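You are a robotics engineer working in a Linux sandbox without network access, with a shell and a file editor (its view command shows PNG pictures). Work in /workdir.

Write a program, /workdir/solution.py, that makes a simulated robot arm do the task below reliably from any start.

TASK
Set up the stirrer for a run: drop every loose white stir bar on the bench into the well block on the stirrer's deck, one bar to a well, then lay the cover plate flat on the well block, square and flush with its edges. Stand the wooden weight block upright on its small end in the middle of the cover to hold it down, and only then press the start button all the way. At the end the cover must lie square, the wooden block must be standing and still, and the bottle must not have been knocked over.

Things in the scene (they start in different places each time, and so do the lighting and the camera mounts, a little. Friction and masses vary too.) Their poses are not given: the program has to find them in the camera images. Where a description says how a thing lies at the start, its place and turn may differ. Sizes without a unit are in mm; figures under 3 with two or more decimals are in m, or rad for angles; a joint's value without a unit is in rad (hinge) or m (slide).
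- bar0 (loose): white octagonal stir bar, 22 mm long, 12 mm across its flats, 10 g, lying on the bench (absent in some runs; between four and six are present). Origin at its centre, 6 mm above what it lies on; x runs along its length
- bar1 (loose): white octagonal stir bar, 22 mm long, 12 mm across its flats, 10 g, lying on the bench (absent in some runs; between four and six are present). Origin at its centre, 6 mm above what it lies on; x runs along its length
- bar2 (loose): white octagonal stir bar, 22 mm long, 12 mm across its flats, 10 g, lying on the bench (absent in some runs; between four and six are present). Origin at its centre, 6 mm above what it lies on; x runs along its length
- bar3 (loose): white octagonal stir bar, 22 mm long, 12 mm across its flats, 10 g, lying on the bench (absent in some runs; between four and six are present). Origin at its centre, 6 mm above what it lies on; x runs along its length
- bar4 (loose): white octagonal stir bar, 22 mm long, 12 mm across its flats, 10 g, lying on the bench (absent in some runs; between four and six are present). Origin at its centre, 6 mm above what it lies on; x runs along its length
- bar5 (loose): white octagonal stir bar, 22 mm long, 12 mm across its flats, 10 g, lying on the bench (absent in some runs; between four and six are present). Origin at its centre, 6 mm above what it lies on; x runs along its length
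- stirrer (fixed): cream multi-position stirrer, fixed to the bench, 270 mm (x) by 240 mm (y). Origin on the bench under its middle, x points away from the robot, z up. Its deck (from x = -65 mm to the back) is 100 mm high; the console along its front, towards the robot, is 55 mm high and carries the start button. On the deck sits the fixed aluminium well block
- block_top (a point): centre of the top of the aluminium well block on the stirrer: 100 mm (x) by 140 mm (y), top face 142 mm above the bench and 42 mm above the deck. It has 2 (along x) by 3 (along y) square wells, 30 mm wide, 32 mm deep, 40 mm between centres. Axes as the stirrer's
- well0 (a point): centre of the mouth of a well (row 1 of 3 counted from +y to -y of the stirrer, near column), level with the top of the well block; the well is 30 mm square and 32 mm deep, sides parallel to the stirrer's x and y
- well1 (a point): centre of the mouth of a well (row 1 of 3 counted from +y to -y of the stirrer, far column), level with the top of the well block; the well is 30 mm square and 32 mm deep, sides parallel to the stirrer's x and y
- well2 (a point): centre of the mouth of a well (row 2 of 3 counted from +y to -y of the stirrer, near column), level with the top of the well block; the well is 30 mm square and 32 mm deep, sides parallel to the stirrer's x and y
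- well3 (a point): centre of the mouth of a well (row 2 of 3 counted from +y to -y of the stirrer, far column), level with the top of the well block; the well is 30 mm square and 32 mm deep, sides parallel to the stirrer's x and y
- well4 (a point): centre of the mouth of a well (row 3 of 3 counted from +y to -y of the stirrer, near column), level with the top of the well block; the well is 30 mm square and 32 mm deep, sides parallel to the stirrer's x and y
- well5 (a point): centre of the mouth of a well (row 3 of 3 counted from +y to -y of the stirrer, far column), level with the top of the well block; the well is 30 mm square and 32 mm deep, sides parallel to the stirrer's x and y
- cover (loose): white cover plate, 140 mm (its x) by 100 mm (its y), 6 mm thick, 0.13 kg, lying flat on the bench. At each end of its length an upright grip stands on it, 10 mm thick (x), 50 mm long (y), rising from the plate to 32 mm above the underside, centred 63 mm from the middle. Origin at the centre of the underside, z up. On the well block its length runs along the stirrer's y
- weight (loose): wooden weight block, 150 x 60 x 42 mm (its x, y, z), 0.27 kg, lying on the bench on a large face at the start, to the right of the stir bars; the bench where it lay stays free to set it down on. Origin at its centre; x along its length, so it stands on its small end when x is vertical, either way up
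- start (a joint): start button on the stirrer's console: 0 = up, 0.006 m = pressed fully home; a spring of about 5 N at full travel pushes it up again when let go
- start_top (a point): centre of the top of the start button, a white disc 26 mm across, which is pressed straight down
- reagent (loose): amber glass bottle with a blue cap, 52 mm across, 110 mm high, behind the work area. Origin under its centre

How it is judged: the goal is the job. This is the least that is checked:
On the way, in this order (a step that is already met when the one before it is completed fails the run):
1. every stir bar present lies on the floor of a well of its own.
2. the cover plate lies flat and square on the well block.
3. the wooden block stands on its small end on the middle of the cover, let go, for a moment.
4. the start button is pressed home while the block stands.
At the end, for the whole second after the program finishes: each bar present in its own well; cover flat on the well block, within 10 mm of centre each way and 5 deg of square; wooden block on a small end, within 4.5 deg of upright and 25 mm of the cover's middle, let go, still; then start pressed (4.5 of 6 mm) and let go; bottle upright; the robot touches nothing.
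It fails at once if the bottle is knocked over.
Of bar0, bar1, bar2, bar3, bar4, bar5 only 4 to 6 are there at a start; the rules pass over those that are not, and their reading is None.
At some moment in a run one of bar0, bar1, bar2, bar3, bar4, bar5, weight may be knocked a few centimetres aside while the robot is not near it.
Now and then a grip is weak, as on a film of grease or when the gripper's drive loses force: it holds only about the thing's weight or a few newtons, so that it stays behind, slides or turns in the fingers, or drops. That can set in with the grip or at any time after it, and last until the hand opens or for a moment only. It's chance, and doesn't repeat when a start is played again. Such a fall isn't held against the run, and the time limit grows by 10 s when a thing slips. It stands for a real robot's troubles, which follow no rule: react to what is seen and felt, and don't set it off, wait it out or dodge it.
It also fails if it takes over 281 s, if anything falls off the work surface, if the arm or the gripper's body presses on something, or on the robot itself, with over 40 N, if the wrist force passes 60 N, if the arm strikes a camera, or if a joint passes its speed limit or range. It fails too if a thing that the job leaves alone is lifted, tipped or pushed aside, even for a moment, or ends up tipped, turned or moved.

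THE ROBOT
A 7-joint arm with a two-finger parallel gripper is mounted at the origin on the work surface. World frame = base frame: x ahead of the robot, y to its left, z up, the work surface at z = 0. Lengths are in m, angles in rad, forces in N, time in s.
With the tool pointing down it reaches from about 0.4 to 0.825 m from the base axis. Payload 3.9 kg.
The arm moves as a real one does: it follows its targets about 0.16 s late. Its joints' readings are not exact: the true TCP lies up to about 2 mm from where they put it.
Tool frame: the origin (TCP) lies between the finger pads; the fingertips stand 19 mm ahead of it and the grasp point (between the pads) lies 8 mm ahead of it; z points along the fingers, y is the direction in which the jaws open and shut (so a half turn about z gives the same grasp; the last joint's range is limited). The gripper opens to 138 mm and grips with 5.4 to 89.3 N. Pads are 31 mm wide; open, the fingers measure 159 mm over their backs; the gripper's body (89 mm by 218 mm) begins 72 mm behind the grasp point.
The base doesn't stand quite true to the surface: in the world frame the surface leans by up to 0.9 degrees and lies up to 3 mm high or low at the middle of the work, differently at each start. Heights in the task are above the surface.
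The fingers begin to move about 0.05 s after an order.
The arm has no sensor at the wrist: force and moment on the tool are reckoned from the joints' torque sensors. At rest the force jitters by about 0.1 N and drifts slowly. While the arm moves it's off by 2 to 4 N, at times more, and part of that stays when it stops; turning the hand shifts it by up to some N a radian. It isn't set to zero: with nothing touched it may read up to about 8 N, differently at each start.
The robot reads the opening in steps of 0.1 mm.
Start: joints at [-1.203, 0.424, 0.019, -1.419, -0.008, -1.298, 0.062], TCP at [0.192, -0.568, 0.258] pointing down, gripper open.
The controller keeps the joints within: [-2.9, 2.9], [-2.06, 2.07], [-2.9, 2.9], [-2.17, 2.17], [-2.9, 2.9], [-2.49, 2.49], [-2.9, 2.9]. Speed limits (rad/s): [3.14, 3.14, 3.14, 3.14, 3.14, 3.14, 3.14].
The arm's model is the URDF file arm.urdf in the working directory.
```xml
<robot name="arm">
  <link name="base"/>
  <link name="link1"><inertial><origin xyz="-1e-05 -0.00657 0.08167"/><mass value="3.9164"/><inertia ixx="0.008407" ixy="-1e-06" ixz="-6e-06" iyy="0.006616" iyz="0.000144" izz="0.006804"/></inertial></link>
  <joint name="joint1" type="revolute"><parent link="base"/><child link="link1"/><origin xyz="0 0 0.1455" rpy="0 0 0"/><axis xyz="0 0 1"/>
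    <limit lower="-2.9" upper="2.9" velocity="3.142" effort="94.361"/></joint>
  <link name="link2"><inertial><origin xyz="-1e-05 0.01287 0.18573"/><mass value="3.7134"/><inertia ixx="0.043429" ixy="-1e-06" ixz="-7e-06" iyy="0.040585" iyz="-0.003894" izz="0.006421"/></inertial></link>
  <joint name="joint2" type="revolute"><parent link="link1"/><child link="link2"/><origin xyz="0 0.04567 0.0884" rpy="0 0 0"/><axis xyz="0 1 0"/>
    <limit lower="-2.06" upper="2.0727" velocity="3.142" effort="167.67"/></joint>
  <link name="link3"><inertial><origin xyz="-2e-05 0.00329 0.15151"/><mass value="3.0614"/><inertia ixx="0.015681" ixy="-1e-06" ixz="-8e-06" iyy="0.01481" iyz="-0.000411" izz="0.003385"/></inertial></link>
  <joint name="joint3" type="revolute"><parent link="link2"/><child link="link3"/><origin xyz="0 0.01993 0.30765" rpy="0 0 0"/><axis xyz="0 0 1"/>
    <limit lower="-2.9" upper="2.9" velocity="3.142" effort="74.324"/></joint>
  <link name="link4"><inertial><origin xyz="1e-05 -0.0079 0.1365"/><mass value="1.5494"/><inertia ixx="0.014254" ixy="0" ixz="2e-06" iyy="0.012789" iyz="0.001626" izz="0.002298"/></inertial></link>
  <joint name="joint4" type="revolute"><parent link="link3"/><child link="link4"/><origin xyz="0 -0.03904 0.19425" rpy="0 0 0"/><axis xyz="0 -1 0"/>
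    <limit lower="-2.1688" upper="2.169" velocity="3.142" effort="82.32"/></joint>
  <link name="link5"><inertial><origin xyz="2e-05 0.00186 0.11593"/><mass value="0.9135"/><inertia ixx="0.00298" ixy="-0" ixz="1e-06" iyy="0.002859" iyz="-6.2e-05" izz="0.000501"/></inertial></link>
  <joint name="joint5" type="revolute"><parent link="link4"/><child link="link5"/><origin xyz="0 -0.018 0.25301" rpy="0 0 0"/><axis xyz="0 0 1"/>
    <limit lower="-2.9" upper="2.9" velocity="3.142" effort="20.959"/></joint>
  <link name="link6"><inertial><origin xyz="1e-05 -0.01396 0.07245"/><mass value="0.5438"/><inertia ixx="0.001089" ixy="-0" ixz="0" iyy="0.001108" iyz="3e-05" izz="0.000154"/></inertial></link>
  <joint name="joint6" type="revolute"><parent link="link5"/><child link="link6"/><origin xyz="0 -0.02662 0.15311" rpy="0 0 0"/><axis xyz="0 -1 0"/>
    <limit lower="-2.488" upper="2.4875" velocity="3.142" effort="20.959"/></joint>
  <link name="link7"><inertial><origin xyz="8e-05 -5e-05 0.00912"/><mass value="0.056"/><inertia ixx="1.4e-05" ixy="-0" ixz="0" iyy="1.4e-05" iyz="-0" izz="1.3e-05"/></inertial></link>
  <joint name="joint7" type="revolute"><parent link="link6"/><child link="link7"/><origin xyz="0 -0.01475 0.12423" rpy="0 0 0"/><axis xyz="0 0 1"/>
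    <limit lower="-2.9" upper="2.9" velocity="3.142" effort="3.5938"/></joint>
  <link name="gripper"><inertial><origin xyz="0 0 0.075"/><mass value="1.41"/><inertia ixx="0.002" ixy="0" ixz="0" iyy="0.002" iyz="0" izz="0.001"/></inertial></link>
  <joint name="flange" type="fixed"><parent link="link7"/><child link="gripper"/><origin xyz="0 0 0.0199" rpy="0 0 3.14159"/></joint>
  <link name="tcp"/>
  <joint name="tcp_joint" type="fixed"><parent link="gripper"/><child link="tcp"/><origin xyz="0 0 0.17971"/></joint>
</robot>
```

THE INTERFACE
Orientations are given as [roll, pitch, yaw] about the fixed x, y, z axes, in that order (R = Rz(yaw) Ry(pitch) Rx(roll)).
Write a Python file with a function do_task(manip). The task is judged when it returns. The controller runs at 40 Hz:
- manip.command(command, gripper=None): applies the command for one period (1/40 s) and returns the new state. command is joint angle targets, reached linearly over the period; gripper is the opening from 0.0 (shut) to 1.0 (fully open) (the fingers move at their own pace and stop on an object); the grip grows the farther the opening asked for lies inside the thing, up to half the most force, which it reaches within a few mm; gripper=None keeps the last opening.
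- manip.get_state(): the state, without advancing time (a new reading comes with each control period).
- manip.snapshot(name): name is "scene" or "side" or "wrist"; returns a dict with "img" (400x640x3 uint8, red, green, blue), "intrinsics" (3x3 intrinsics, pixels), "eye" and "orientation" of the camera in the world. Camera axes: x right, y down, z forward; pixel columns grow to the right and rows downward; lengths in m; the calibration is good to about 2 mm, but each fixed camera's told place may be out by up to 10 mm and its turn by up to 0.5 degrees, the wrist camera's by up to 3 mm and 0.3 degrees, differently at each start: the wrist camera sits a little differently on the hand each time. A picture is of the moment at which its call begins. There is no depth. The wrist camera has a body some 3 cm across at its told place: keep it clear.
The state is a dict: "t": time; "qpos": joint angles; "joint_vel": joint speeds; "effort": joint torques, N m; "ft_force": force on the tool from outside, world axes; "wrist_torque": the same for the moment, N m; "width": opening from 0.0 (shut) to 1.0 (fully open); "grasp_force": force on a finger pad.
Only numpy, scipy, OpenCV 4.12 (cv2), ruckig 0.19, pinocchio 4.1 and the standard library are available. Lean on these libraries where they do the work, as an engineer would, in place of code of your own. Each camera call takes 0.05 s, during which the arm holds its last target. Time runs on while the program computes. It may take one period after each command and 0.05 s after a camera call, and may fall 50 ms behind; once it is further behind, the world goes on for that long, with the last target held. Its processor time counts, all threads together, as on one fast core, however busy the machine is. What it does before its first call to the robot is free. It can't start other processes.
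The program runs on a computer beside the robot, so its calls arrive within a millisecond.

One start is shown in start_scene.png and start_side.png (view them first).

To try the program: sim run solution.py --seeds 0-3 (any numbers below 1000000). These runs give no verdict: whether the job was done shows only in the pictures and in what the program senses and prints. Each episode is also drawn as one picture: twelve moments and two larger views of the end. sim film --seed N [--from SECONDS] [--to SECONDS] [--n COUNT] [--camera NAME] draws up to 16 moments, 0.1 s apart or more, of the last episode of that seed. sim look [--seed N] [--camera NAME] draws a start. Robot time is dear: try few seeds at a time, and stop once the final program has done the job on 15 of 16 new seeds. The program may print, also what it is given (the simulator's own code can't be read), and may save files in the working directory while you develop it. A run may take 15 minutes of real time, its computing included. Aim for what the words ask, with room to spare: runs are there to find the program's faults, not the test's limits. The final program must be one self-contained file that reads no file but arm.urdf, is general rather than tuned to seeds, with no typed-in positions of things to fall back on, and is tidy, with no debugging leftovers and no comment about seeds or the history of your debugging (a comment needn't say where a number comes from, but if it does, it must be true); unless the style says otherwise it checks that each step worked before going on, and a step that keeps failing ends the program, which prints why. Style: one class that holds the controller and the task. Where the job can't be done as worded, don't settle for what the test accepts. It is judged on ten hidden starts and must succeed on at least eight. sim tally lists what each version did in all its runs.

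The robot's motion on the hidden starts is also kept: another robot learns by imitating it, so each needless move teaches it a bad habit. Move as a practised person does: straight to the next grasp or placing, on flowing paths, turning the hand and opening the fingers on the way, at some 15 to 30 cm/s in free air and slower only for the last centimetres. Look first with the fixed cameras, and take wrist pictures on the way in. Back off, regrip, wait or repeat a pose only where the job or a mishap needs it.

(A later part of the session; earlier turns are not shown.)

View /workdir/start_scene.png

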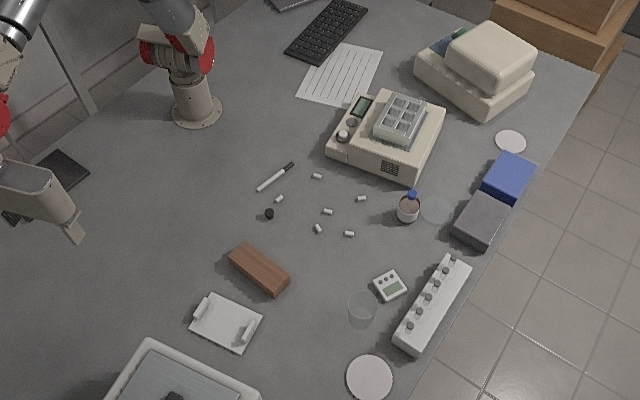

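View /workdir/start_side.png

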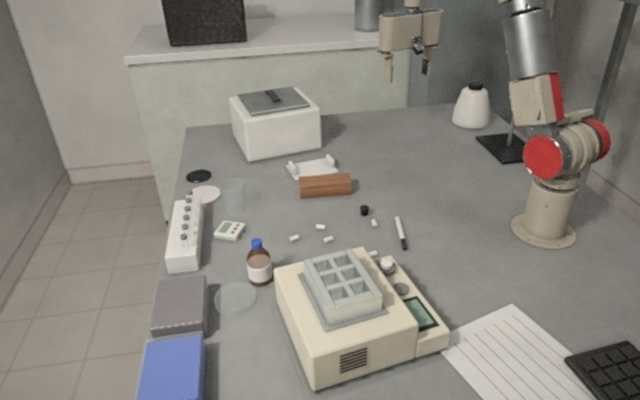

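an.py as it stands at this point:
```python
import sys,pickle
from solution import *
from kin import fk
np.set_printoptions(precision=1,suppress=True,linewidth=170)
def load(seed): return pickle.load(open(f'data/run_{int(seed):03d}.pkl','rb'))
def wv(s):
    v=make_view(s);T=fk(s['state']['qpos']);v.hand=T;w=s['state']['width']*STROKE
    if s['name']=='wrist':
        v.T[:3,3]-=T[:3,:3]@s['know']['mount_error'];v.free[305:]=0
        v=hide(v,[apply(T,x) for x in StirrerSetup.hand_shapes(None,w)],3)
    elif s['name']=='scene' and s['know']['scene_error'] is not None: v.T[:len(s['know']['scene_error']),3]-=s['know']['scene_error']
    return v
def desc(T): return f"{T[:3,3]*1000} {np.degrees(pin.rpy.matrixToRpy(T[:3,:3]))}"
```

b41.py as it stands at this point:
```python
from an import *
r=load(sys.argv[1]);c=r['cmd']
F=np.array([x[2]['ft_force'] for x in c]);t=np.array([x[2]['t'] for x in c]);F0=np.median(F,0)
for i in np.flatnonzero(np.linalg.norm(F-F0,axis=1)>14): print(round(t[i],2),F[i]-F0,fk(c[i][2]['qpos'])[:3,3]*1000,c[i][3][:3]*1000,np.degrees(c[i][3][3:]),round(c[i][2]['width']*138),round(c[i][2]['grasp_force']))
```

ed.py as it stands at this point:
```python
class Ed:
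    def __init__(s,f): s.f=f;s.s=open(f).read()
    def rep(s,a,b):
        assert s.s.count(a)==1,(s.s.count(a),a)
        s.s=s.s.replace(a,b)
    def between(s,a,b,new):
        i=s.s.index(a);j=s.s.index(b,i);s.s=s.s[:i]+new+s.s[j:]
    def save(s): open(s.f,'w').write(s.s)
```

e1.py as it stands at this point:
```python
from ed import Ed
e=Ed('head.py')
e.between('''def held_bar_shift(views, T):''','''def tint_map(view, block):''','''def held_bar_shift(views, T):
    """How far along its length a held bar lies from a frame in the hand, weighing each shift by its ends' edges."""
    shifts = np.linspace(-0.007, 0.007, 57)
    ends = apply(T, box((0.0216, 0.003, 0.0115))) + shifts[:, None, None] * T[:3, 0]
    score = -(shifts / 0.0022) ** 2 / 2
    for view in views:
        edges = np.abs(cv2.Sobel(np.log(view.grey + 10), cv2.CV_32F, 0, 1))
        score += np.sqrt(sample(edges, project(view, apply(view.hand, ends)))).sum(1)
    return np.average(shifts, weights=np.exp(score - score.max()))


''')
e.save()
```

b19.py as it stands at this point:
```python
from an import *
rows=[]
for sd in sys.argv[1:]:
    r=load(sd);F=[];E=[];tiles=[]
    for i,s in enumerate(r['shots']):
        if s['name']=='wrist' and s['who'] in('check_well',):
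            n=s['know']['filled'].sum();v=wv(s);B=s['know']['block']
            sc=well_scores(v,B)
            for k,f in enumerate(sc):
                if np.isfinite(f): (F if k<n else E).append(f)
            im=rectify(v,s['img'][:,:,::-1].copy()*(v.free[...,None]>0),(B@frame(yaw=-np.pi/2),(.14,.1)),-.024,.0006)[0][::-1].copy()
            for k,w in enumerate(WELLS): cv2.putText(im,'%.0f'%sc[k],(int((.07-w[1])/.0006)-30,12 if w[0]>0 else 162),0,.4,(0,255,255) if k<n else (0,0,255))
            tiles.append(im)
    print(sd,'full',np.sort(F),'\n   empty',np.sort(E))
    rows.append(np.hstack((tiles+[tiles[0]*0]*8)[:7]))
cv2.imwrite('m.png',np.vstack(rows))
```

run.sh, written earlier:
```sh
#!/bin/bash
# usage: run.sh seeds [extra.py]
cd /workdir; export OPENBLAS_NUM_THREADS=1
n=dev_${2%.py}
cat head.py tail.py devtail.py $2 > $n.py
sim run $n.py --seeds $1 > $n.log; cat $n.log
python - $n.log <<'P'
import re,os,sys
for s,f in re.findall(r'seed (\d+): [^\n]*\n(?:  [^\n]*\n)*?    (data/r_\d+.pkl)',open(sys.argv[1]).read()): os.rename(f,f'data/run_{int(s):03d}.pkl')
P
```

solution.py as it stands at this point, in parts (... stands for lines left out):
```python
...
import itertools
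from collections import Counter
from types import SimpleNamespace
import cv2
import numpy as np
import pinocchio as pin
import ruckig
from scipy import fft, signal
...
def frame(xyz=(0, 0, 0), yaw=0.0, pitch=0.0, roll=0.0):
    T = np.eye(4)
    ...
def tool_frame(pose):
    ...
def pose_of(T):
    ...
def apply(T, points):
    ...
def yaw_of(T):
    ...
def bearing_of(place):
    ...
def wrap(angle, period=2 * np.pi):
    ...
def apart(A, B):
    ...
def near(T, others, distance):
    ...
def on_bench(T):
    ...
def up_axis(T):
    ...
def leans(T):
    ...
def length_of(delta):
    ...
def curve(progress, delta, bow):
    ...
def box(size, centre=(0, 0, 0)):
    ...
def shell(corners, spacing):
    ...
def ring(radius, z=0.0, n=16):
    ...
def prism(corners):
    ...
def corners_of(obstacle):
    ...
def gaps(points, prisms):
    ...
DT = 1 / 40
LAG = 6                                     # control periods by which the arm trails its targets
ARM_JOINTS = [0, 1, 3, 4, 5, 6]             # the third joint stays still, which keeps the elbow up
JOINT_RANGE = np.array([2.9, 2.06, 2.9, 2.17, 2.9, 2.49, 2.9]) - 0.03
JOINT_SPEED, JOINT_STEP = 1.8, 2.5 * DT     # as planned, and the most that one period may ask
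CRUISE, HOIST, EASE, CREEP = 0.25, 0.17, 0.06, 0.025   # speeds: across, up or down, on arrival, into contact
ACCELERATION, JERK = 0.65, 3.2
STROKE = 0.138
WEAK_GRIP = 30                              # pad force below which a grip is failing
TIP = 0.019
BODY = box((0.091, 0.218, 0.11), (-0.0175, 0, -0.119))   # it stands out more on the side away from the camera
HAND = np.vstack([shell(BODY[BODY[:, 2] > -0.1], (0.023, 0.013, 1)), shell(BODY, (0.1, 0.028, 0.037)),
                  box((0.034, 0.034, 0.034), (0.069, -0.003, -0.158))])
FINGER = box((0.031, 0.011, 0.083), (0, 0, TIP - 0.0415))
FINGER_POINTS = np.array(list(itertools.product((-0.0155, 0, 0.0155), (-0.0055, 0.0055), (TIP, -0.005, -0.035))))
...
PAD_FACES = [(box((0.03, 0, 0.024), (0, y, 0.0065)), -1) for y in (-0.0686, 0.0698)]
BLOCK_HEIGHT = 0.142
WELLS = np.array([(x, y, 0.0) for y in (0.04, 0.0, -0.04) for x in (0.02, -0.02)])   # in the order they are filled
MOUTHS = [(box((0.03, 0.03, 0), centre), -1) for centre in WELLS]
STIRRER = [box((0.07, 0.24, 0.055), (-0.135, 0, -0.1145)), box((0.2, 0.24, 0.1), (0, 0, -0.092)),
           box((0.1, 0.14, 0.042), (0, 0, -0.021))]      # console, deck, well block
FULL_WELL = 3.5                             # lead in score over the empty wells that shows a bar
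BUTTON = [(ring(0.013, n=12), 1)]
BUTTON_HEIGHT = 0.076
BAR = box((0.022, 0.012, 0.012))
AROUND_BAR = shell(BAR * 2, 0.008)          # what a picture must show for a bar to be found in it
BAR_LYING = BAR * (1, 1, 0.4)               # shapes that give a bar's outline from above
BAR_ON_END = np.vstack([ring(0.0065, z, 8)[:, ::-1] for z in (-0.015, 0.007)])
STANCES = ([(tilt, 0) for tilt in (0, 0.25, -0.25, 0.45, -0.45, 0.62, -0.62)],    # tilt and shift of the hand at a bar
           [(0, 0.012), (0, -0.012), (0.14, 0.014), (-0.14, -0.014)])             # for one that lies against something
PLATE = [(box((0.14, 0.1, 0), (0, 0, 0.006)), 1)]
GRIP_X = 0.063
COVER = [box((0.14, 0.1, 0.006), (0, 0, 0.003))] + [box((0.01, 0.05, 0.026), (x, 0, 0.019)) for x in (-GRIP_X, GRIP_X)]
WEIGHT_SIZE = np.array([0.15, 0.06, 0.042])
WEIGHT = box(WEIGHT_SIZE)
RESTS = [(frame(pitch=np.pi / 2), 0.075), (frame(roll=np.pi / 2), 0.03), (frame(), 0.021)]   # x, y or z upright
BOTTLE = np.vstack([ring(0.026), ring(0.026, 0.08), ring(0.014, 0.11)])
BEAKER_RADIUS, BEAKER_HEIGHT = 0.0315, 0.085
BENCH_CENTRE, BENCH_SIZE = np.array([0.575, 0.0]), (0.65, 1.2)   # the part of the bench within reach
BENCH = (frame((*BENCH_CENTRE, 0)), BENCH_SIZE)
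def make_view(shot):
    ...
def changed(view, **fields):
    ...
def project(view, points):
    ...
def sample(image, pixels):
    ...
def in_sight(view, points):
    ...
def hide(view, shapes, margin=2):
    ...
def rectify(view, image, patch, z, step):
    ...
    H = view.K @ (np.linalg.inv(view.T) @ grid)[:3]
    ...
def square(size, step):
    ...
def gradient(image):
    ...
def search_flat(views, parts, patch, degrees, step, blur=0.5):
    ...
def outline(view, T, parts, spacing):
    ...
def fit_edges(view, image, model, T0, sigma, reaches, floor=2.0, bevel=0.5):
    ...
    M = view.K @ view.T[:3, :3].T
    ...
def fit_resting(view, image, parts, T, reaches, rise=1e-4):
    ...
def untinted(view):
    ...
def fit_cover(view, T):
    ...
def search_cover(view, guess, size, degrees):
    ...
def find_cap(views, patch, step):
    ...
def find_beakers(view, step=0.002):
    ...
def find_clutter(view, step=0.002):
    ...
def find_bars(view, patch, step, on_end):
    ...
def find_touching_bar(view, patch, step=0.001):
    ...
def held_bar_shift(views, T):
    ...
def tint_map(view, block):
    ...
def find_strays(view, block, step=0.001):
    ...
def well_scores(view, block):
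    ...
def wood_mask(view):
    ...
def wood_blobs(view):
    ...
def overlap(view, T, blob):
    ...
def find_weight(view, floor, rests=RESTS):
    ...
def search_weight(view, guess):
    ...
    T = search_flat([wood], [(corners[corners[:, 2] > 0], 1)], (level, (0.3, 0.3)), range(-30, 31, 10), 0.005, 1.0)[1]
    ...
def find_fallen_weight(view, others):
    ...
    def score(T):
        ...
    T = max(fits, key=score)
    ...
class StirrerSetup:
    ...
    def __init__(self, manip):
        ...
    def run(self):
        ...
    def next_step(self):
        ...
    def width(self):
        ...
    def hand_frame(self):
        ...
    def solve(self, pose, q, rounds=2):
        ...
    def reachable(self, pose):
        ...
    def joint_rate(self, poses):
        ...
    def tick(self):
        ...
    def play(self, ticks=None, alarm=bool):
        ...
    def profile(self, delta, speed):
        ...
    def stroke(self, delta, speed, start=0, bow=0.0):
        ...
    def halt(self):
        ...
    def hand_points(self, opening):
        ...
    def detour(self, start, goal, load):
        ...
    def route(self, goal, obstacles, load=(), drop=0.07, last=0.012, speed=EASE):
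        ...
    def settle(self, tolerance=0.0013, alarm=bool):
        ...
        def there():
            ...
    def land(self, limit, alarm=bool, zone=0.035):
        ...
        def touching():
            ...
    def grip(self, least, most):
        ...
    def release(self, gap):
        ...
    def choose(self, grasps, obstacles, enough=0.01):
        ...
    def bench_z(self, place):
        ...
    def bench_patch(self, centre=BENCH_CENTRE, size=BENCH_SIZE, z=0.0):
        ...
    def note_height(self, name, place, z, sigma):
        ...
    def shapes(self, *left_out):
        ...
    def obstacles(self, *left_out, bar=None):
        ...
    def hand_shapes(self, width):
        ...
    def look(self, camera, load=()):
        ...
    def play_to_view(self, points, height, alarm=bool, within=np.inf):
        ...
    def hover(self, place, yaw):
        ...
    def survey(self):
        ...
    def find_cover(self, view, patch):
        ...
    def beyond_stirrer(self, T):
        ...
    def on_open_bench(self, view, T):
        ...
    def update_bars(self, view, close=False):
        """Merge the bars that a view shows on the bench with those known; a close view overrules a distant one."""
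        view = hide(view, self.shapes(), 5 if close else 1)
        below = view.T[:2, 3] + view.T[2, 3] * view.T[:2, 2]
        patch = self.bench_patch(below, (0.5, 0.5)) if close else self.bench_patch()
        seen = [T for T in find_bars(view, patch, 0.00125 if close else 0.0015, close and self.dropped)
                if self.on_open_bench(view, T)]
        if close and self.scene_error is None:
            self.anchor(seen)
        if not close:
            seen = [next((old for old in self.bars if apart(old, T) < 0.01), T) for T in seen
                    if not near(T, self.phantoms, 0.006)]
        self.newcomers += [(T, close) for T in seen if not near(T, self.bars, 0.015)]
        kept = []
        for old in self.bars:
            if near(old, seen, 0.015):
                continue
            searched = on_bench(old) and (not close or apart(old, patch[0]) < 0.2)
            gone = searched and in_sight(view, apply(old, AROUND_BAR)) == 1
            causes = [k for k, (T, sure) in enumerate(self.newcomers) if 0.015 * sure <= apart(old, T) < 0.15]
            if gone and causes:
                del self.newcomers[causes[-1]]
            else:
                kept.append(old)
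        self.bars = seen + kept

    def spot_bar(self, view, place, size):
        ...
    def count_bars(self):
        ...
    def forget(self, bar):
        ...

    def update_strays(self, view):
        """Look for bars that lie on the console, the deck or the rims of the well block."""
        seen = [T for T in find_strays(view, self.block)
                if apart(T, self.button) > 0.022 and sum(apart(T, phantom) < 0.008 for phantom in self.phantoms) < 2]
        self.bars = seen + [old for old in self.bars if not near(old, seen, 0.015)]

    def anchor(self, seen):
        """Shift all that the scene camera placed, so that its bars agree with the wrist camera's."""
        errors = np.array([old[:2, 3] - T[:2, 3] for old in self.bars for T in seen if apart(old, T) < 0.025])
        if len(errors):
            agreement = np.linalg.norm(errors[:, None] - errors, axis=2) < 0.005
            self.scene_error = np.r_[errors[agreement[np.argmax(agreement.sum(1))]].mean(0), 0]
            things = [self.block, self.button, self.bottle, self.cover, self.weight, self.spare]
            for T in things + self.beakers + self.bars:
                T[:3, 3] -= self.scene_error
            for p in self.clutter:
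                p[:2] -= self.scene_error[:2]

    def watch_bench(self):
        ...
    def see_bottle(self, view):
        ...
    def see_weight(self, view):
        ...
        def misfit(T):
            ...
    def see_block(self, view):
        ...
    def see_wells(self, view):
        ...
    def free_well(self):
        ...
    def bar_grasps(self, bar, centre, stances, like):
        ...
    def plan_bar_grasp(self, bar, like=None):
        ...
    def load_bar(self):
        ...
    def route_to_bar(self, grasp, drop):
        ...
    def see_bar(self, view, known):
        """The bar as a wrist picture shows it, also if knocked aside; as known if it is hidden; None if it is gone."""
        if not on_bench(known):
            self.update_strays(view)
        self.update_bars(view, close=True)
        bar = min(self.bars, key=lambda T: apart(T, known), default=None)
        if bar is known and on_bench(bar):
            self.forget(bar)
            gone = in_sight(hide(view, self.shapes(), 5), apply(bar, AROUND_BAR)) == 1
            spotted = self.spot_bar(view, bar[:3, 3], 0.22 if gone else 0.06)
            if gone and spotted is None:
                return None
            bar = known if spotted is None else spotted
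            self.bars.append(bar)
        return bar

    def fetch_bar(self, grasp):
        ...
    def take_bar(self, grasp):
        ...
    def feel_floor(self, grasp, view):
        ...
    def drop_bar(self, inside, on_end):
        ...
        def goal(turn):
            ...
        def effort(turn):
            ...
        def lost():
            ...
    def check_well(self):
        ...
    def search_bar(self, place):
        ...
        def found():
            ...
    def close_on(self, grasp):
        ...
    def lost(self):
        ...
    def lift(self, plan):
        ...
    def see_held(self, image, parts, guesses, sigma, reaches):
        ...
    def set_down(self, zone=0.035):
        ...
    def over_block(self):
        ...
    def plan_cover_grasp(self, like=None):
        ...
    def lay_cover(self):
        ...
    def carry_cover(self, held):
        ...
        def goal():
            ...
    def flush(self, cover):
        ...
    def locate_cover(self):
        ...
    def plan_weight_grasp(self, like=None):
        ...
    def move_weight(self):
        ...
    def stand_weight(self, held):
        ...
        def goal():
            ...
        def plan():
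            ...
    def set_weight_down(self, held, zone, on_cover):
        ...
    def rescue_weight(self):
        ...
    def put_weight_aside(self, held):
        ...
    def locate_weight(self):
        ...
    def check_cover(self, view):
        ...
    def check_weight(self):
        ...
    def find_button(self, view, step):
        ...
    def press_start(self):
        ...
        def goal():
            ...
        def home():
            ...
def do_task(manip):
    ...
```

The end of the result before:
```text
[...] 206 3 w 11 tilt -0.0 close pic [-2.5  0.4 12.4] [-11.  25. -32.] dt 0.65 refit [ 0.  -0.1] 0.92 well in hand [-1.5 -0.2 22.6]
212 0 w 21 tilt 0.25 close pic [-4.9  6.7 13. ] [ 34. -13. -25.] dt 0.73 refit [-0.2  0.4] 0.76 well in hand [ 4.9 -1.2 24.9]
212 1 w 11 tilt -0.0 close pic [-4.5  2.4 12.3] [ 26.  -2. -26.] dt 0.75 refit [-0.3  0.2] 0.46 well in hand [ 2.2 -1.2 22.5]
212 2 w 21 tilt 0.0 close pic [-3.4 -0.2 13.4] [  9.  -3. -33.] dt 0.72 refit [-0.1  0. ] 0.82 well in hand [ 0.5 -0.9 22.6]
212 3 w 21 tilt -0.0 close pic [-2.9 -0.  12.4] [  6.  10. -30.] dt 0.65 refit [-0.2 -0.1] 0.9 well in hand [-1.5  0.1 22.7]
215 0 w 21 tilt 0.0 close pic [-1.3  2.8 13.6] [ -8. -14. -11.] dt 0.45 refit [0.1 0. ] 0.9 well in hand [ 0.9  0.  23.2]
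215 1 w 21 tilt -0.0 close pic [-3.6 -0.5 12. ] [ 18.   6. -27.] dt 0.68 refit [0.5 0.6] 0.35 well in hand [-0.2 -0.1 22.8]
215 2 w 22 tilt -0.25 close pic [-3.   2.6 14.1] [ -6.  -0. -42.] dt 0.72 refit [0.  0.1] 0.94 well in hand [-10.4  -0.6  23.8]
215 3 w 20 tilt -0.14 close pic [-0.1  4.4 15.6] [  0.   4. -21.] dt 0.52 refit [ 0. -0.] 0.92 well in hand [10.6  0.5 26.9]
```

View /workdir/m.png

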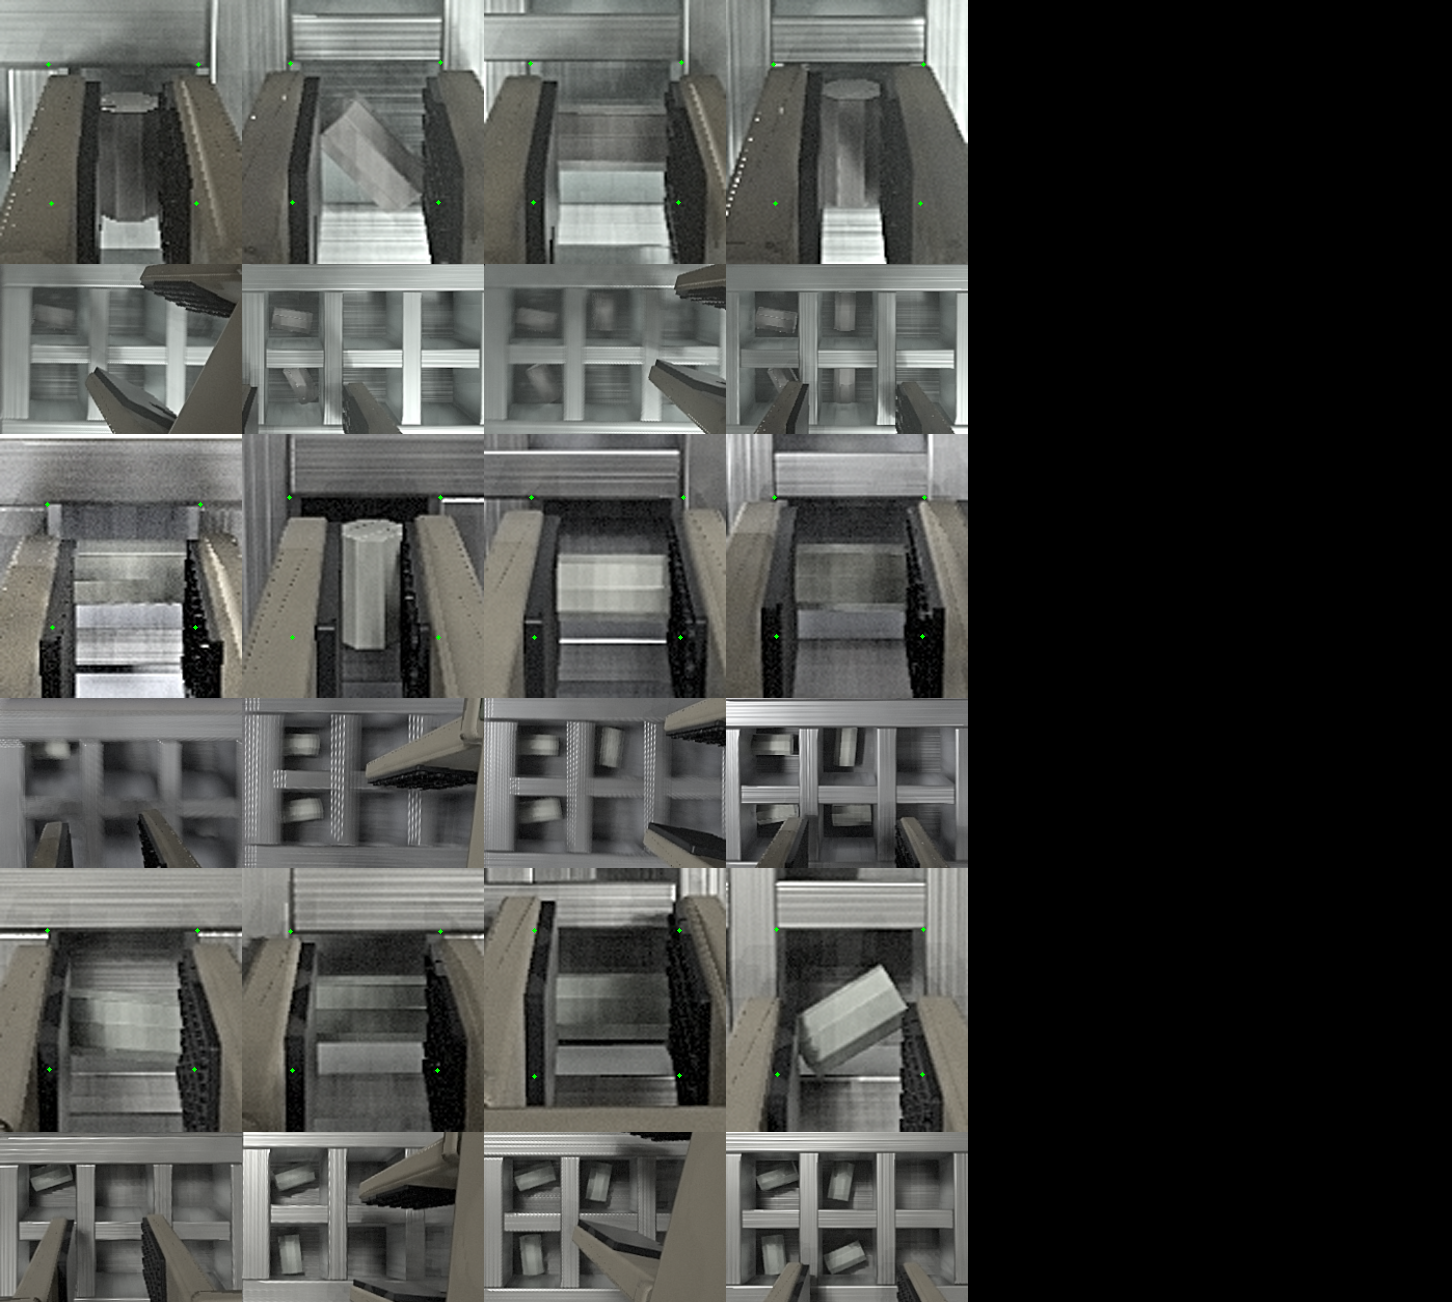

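```bash
cd /workdir && export OPENBLAS_NUM_THREADS=1; f=$(sim film --seed 215 --from 18.5 --to 36.5 --n 16 --camera wrist | awk '{print $2}'); cp $f m1.png; python - <<'E'
from an import *
r=load(215)
for s in r['shots']:
    if 17<s['state']['t']<38: p=pose_of(fk(s['state']['qpos']));print(round(s['state']['t'],1),s['name'],s['who'],p[:3]*1000,np.degrees(p[3:]),[b[:2,3]*1000 for b in s['know']['bars']],'W',s['know']['weight'][:2,3]*1000,'B',s['know']['bottle'][:2,3]*1000)
E
python b41.py 215
```

View /workdir/m1.png

```text
17.1 wrist drop_bar [547.3 179.  175.1] [102.    0.1] [array([620.3, -99.4]), array([628.8, -82.6]), array([660.5,   5.8])] W [ 477.4 -104.5] B [599.4 -22.1]
17.6 wrist drop_bar [585.1 263.9 172.9] [97.5 -0.1] [array([620.3, -99.4]), array([628.8, -82.6]), array([660.5,   5.8])] W [ 477.4 -104.5] B [599.4 -22.1]
18.3 wrist at_release [588.7 264.4 160.9] [97.2 -0. ] [array([620.3, -99.4]), array([628.8, -82.6]), array([660.5,   5.8])] W [ 477.4 -104.5] B [599.4 -22.1]
18.5 scene watch_bench [588.3 263.9 160.4] [97.2 -0. ] [array([620.3, -99.4]), array([628.8, -82.6]), array([660.5,   5.8])] W [ 477.4 -104.5] B [599.4 -22.1]
19.3 wrist check_well [596.5 225.2 178.9] [92.  -3.1] [array([628.8, -82.6]), array([660.5,   5.8]), array([620.3, -99.4])] W [482.4 -87.4] B [599.4 -22.1]
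20.6 wrist fetch_bar [628.1 -83.6 167.1] [ 53.4 -24.5] [array([628.8, -82.6]), array([660.5,   5.8]), array([620.3, -99.4])] W [482.4 -87.4] B [599.4 -22.1]
21.1 wrist fetch_bar [631.3 -75.   66. ] [ 52.6 -26. ] [array([649.4, -11. ]), array([620.3, -99.4]), array([628.8, -82.6])] W [482.4 -87.4] B [599.4 -22.1]
23.2 wrist fetch_bar [631.7 -88.2 129. ] [67.2 -8.9] [array([650.1,  -9.9]), array([620.3, -99.4]), array([628.8, -82.6])] W [482.4 -87.4] B [590.2 -36.7]
23.4 wrist fetch_bar [625.9 -98.7  79.7] [67.1 -8. ] [array([620.5, -99.2]), array([650.3, -11.1]), array([628.8, -82.6])] W [482.4 -87.4] B [590.2 -36.7]
25.2 wrist fetch_bar [625.7 -96.4 128.8] [67.1 -8. ] [array([620.7, -98.8]), array([650.5, -10.3]), array([628.8, -82.6])] W [482.4 -87.4] B [591.5 -36.2]
28.9 wrist drop_bar [626.2 151.5 184.9] [ 90.7 -14.4] [array([650.8, -11.5])] W [ 475.  -104.8] B [589.9 -35.8]
29.4 wrist drop_bar [630.1 235.2 177.8] [ 97.1 -14.5] [array([650.8, -11.5])] W [ 475.  -104.8] B [589.9 -35.8]
30.1 wrist at_release [633.2 232.6 163.7] [ 97.  -14.3] [array([650.8, -11.5])] W [ 475.  -104.8] B [589.9 -35.8]
30.4 scene watch_bench [632.6 233.3 163.5] [ 97.  -14.3] [array([650.8, -11.5])] W [ 475.  -104.8] B [589.9 -35.8]
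31.2 wrist check_well [635.  221.9 180.1] [ 82.7 -14.7] [array([659.5,   7.5])] W [481.4 -85.9] B [589.9 -35.8]
33.4 wrist fetch_bar [659.1  16.  129.5] [-88.4 -13.7] [array([659.5,   7.5])] W [481.4 -85.9] B [589.9 -35.8]
33.8 wrist fetch_bar [662.7   9.3  71.9] [-92.5 -13.4] [array([651.9,  -8.5])] W [ 475.3 -102.2] B [590.6 -34.3]
36.9 wrist drop_bar [599.7 163.6 180.7] [-20.5  -7.9] [] W [ 475.3 -102.2] B [590.6 -34.3]
37.5 wrist drop_bar [578.  227.4 179.1] [ 6.8 -8.1] [] W [ 475.3 -102.2] B [590.6 -34.3]
4.88 [-1.2  5.6 12.8] [ 377.3 -218.3   21.8] [ 376.7 -218.6   17.6] [-62.3   0. ] 41 7
4.9 [ 0.5  3.8 19.7] [ 377.4 -218.5   21.7] [ 376.7 -218.6   23.6] [-62.3   0. ] 41 10
4.92 [-1.   7.  27.3] [ 377.4 -218.4   21.6] [ 376.7 -218.6   23.6] [-62.3   0. ] 41 14
4.95 [-1.6  6.5 27.3] [ 377.4 -218.4   21.6] [ 376.7 -218.6   23.6] [-62.3   0. ] 41 13
4.97 [-2.2  4.8 20.7] [ 377.4 -218.4   21.7] [ 376.7 -218.6   23.6] [-62.3   0. ] 41 10
5.0 [-2.6  5.2 23.8] [ 377.4 -218.4   21.6] [ 376.7 -218.6   23.6] [-62.3   0. ] 41 11
5.03 [-2.   5.3 22.4] [ 377.4 -218.3   21.6] [ 376.7 -218.6   23.6] [-62.3   0. ] 41 10
5.05 [-1.   4.7 19.5] [ 377.4 -218.3   21.7] [ 376.7 -218.6   23.6] [-62.3   0. ] 41 9
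5.08 [-2.2  5.4 20.2] [ 376.5 -218.7   21.6] [ 376.7 -218.6   23.6] [-62.3   0. ] 39 9
5.1 [-6.5  1.3 15.4] [ 374.9 -219.5   21.5] [ 376.7 -218.6   23.6] [-62.3   0. ] 35 7
5.18 [-6.5  6.3 13.2] [ 369.4 -223.1   21.6] [ 376.7 -218.6   23.6] [-62.3   0. ] 22 52
```

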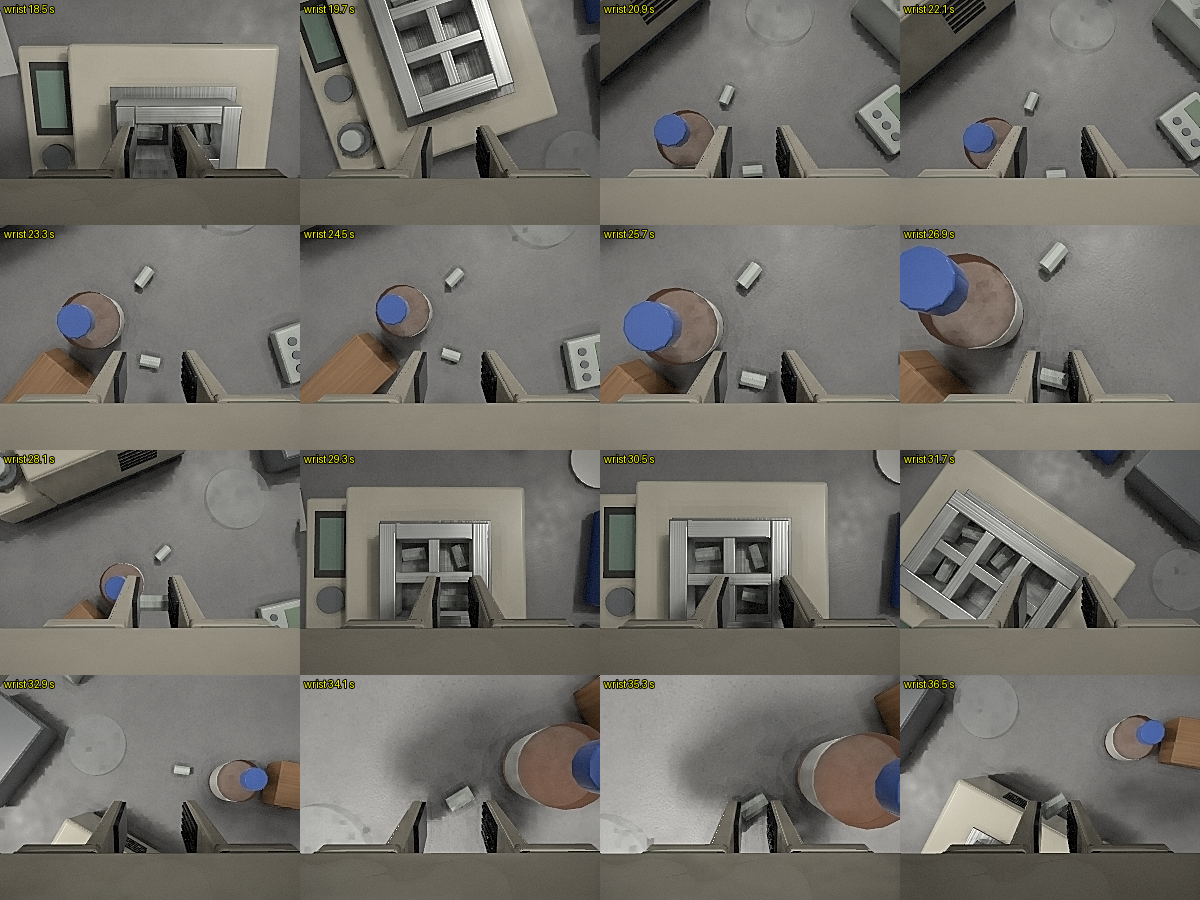

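```bash
cd /workdir && export OPENBLAS_NUM_THREADS=1; cat > b53.py <<'E'
from an import *
for seed in list(range(111,125))+[200,206,212,215]:
    try: r=load(seed)
    except Exception: continue
    S=r['shots'];raw=S[2]['know']['bars'];true={}
    for s in S[3:]:
        if s['name']!='wrist' or s['who']!='fetch_bar': continue
        v=wv(s);below=v.T[:2,3]+v.T[2,3]*v.T[:2,2]
        for T in find_bars(v,(frame((*below,0)),(.5,.5)),.00125,False):
            k=int(np.argmin([apart(T,b) for b in raw]))
            if apart(T,raw[k])<.035 and apart(T,v.hand)<.06: true.setdefault(k,T)
    an=next((s['know']['scene_error'],s['state']['t']) for s in S if s['know']['scene_error'] is not None)
    print(seed,'anchor',an[0][:2]*1000,round(an[1],1),'block',(S[2]['know']['block']-S[-4]['know']['block'])[:2,3]*1000,' bars',*[f"({raw[k][0,3]*1000:.0f},{raw[k][1,3]*1000:.0f}):{((raw[k]-T)[:2,3]*1000).round()}" for k,T in true.items()])
E
python b53.py; python - <<'E'
from an import *
r=load(215)
for s in r['shots'][2:12]: print(round(s['state']['t'],1),s['name'],s['who'],fk(s['state']['qpos'])[:3,3]*1000,[b[:2,3]*1000 for b in s['know']['bars']],s['know']['scene_error'])
E
```

```text
111 anchor [-4.5  4.1] 6.3 block [-5.8 -0.7]  bars (443,-3):[-6.  4.] (447,-58):[-5.  7.]
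112 anchor [ 6.5 -6.4] 6.6 block [  8.1 -15.2]  bars (523,-132):[ 6. -5.]
113 anchor [-8.9  3.7] 5.8 block [-10.6   4.2]  bars (438,17):[-7.  3.] (476,-45):[-8.  6.] (557,-120):[-7.  4.]
114 anchor [-7.6 17.6] 6.0 block [-6.7 18.2]  bars (694,-68):[-6. 18.] (591,-132):[-7. 18.] (502,-159):[-8. 17.]
115 anchor [  6.2 -14.1] 6.0 block [  6.9 -24.4]  bars (473,-12):[  5. -16.] (660,-70):[  7. -15.] (473,-84):[  7. -15.]
116 anchor [-5.8 -0.1] 6.0 block [-6.3 -2.6]  bars (506,4):[-2.  2.] (629,-33):[-6.  4.] (548,-210):[-4.  2.]
117 anchor [-10.6   2. ] 5.9 block [-11.5   5.1]  bars (583,66):[-13.   5.] (483,-22):[-11.   5.] (554,-45):[-10.   2.] (463,-106):[-11.   3.]
118 anchor [-9.3 -6.4] 6.1 block [-12.3  -9.2]  bars (469,-21):[-10.  -8.] (445,-110):[-7. -6.] (652,-142):[-10.  -6.] (597,-195):[-9. -8.]
119 anchor [-10.4  -1. ] 6.3 block [-9.7 -2.6]  bars (601,-105):[-9. -2.]
120 anchor [ 3.  -5.6] 5.9 block [  4.4 -13. ]  bars (487,-52):[ 3. -5.] (554,-112):[ 2. -7.] (503,-164):[ 5. -4.]
121 anchor [-1.8  8.1] 6.0 block [0.8 5.6]  bars (451,79):[-1. 10.] (626,-147):[-1.  8.]
122 anchor [2.5 1.9] 5.9 block [ 2.  -2.6]  bars (557,12):[0. 2.] (474,-6):[3. 1.] (635,-53):[2. 3.]
123 anchor [-2.8  7.4] 6.2 block [-2.9 13.3]  bars (505,69):[-5. 11.] (607,1):[-3. 11.] (428,-13):[-3. 13.] (484,-64):[-3.  9.]
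124 anchor [ 1.3 19.4] 4.2 block [ 1.6 20.2]  bars (453,-140):[ 1. 19.] (441,94):[ 1. 24.] (474,-25):[ 2. 21.] (641,-147):[ 3. 19.]
200 anchor [ 2.4 -2.2] 6.3 block [ 3.7 -2.7]  bars (632,56):[3. 0.] (438,74):[4. 0.] (573,-10):[3. 1.] (623,-118):[4. 1.]
206 anchor [-1.1  2. ] 6.7 block [ 0.7 -6.5]  bars (563,6):[-1.  2.] (477,16):[-1.  1.] (551,-35):[3. 4.]
212 anchor [-6.2  1.8] 3.0 block [-1.6  4.9]  bars (462,-88):[-6.  6.] (412,-75):[-4.  5.] (453,53):[-3.  8.] (533,-51):[-5. 10.]
215 anchor [-0.4 -0.4] 7.7 block [10.8 13.3]  bars (384,-202):[ 7. 16.] (459,-21):[ 9. 18.] (628,-83):[ 8. 16.] (660,5):[ 8. 14.]
0.1 wrist survey [ 193.  -565.7  253.8] [array([ 384. , -202.3]), array([628.4, -83. ]), array([459. , -21.2]), array([660.1,   5.4])] None
1.8 wrist fetch_bar [ 326.  -314.2  195.4] [array([ 384. , -202.3]), array([628.4, -83. ]), array([459. , -21.2]), array([660.1,   5.4])] None
2.5 wrist fetch_bar [ 385.8 -198.8   74.3] [array([628.4, -83. ]), array([459. , -21.2]), array([660.1,   5.4]), array([ 384. , -202.3])] None
3.8 wrist fetch_bar [ 377.3 -218.3  114.3] [array([628.4, -83. ]), array([459. , -21.2]), array([660.1,   5.4]), array([ 376.3, -219. ])] None
7.7 wrist drop_bar [583.3 188.  179.6] [array([628.8, -82.6]), array([459.4, -20.8]), array([660.5,   5.8])] [-0. -0.  0.]
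8.3 wrist drop_bar [625.4 271.6 174.9] [array([628.8, -82.6]), array([459.4, -20.8]), array([660.5,   5.8])] [-0. -0.  0.]
8.8 wrist at_release [626.7 268.8 161.3] [array([628.8, -82.6]), array([459.4, -20.8]), array([660.5,   5.8])] [-0. -0.  0.]
9.0 scene watch_bench [626.9 268.7 160.4] [array([628.8, -82.6]), array([459.4, -20.8]), array([660.5,   5.8])] [-0. -0.  0.]
9.8 wrist check_well [610.4 235.4 177.2] [array([628.8, -82.6]), array([459.4, -20.8]), array([660.5,   5.8])] [-0. -0.  0.]
10.9 wrist fetch_bar [480.3   6.8 131.1] [array([628.8, -82.6]), array([459.4, -20.8]), array([660.5,   5.8])] [-0. -0.  0.]
```

```bash
cd /workdir && export OPENBLAS_NUM_THREADS=1; cat > e1.py <<'E'
from ed import Ed
e=Ed('tail.py')
e.rep('''        if close and self.scene_error is None:
            self.anchor(seen)
        if not close:
''','''        if close:
            self.anchor(self.bars, seen)
        else:
''')
e.rep('''    def anchor(self, seen):
        """Shift all that the scene camera placed, so that its bars agree with the wrist camera's."""
        errors = np.array([old[:2, 3] - T[:2, 3] for old in self.bars for T in seen if apart(old, T) < 0.025])
        if len(errors):''','''    def anchor(self, known, seen):
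        """Shift all that the scene camera placed, once, so that its bars agree with the wrist camera's."""
        errors = np.array([old[:2, 3] - T[:2, 3] for old in known for T in seen if apart(old, T) < 0.028])
        if len(errors) and self.scene_error is None:''')
e.rep('''            bar = known if spotted is None else spotted
''','''            if spotted is not None:
                self.anchor([known], [spotted])
                bar = spotted
''')
e.save()
E
python e1.py; cat head.py tail.py > solution.py; sed -n '/def see_bar/,/def take_bar/p' tail.py;  ./run.sh 215 | grep -v "^      "; python b19.py 215; python b53.py | tail -1;  python - <<'E'
from an import *
r=load(215)
print([(round(s['state']['t'],1),s['who'][:5]) for s in r['shots'] if s['name']=='wrist'])
E
```

View /workdir/m.png

```text
    def see_bar(self, view, known):
        """The bar as a wrist picture shows it, also if knocked aside; as known if it is hidden; None if it is gone."""
        if not on_bench(known):
            self.update_strays(view)
        self.update_bars(view, close=True)
        bar = min(self.bars, key=lambda T: apart(T, known), default=None)
        if bar is known and on_bench(bar):
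            self.forget(bar)
            gone = in_sight(hide(view, self.shapes(), 5), apply(bar, AROUND_BAR)) == 1
            spotted = self.spot_bar(view, bar[:3, 3], 0.22 if gone else 0.06)
            if gone and spotted is None:
                return None
            if spotted is not None:
                self.anchor([known], [spotted])
                bar = spotted
            self.bars.append(bar)
        return bar

    def fetch_bar(self, grasp):
        """Approach a bar, steering by the wrist camera, and take it."""
        self.route_to_bar(grasp, 0.065 if np.linalg.norm(grasp.pose[:2] - self.path[-1, :2]) > 0.1 else 0.1)
        if trouble := self.check_well():
            return trouble
        height = 0.15 if self.scene_error is None else 0.099
        for _ in range(5):
            self.play_to_view(apply(grasp.bar, AROUND_BAR), height)
            view = self.look("wrist")
            bar = self.see_bar(view, grasp.bar)
            self.see_bottle(view)
            self.see_weight(view)
            if bar is None:
                self.phantoms.append(grasp.bar)
                self.search_bar(grasp.centre)
                return "the bar is not where it seemed to be"
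            old, grasp = grasp, self.plan_bar_grasp(bar, like=grasp)
            if grasp is None or grasp.room < -0.004:
                self.halt()
                return "there is no room for the hand"
            change = grasp.pose - old.pose
            if np.linalg.norm(change * (1, 1, 0, 0.06, 0.06)) > (0.028 if height > 0.04 else 0.014):
                self.halt()
                self.route_to_bar(grasp, 0.1)
                height = 0.099
                continue
            self.opening = grasp.opening
            self.stroke(change, 0.12)
            if height == 0.04 or (bar is not old.bar and apart(view.hand, bar) < 0.09 and not grasp.pose[4]):
                break
            height = 0.04   # seen poorly or not at all: it shows between the fingers on the way down
            self.play(alarm=lambda: self.path[0, 2] - self.path[-1, 2] < 0.06)
        if self.land(7) and not self.feel_floor(grasp, view):
            return "the hand met something on the way down"
        return self.take_bar(grasp)

    def take_bar(self, grasp):
seed 215: ran (51.07 s, 0.12 s of it while the program computed)
  peaks (forces smoothed over 0.04 s; joint_speed as a share of its limit): {'wrist_N': 21.03, 'joint_speed': 0.54}
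  printed:
    Done after 49.5 s.
    plane [-0.0014 -0.0107 -0.0088] 3 filled 4 [10.2, 10.9, 4.1, 10.6, 0.0, 0.0]
    weak [(36.0, 10, 25)] slow [(22.1, 'watch_bench', 64, 0, 19), (29.0, 'watch_bench', 66, 0, 1)]
    data/r_1799228040559836986.pkl
seed 215 drawn, picture: /workdir/pics/film_99_215.png
1 run
215 full [14.4 15.4 16.3 19.9 20.  20.4 21.3 21.5 25.1] 
   empty [ 3.8  3.9  7.3  7.6 12.4 12.6]
215 anchor [ 7.6 16.6] 3.8 block [ 9.6 14.1]  bars (384,-202):[ 7. 16.] (660,5):[ 9. 16.] (459,-21):[ 9. 18.] (628,-83):[ 7. 16.]
[(0.1, 'surve'), (1.8, 'fetch'), (2.5, 'fetch'), (3.8, 'fetch'), (7.5, 'drop_'), (8.2, 'drop_'), (9.4, 'check'), (10.9, 'fetch'), (11.2, 'fetch'), (14.4, 'drop_'), (14.9, 'drop_'), (16.4, 'check'), (16.9, 'fetch'), (17.8, 'fetch'), (20.7, 'drop_'), (21.2, 'drop_'), (22.6, 'check'), (24.1, 'fetch'), (27.8, 'drop_'), (28.2, 'drop_'), (29.8, 'check'), (31.3, 'lay_c'), (31.9, 'lay_c'), (36.2, 'see_h'), (37.8, 'carry'), (39.5, 'move_'), (42.6, 'see_h'), (43.2, 'see_h'), (47.0, 'press'), (49.6, 'end')]
```

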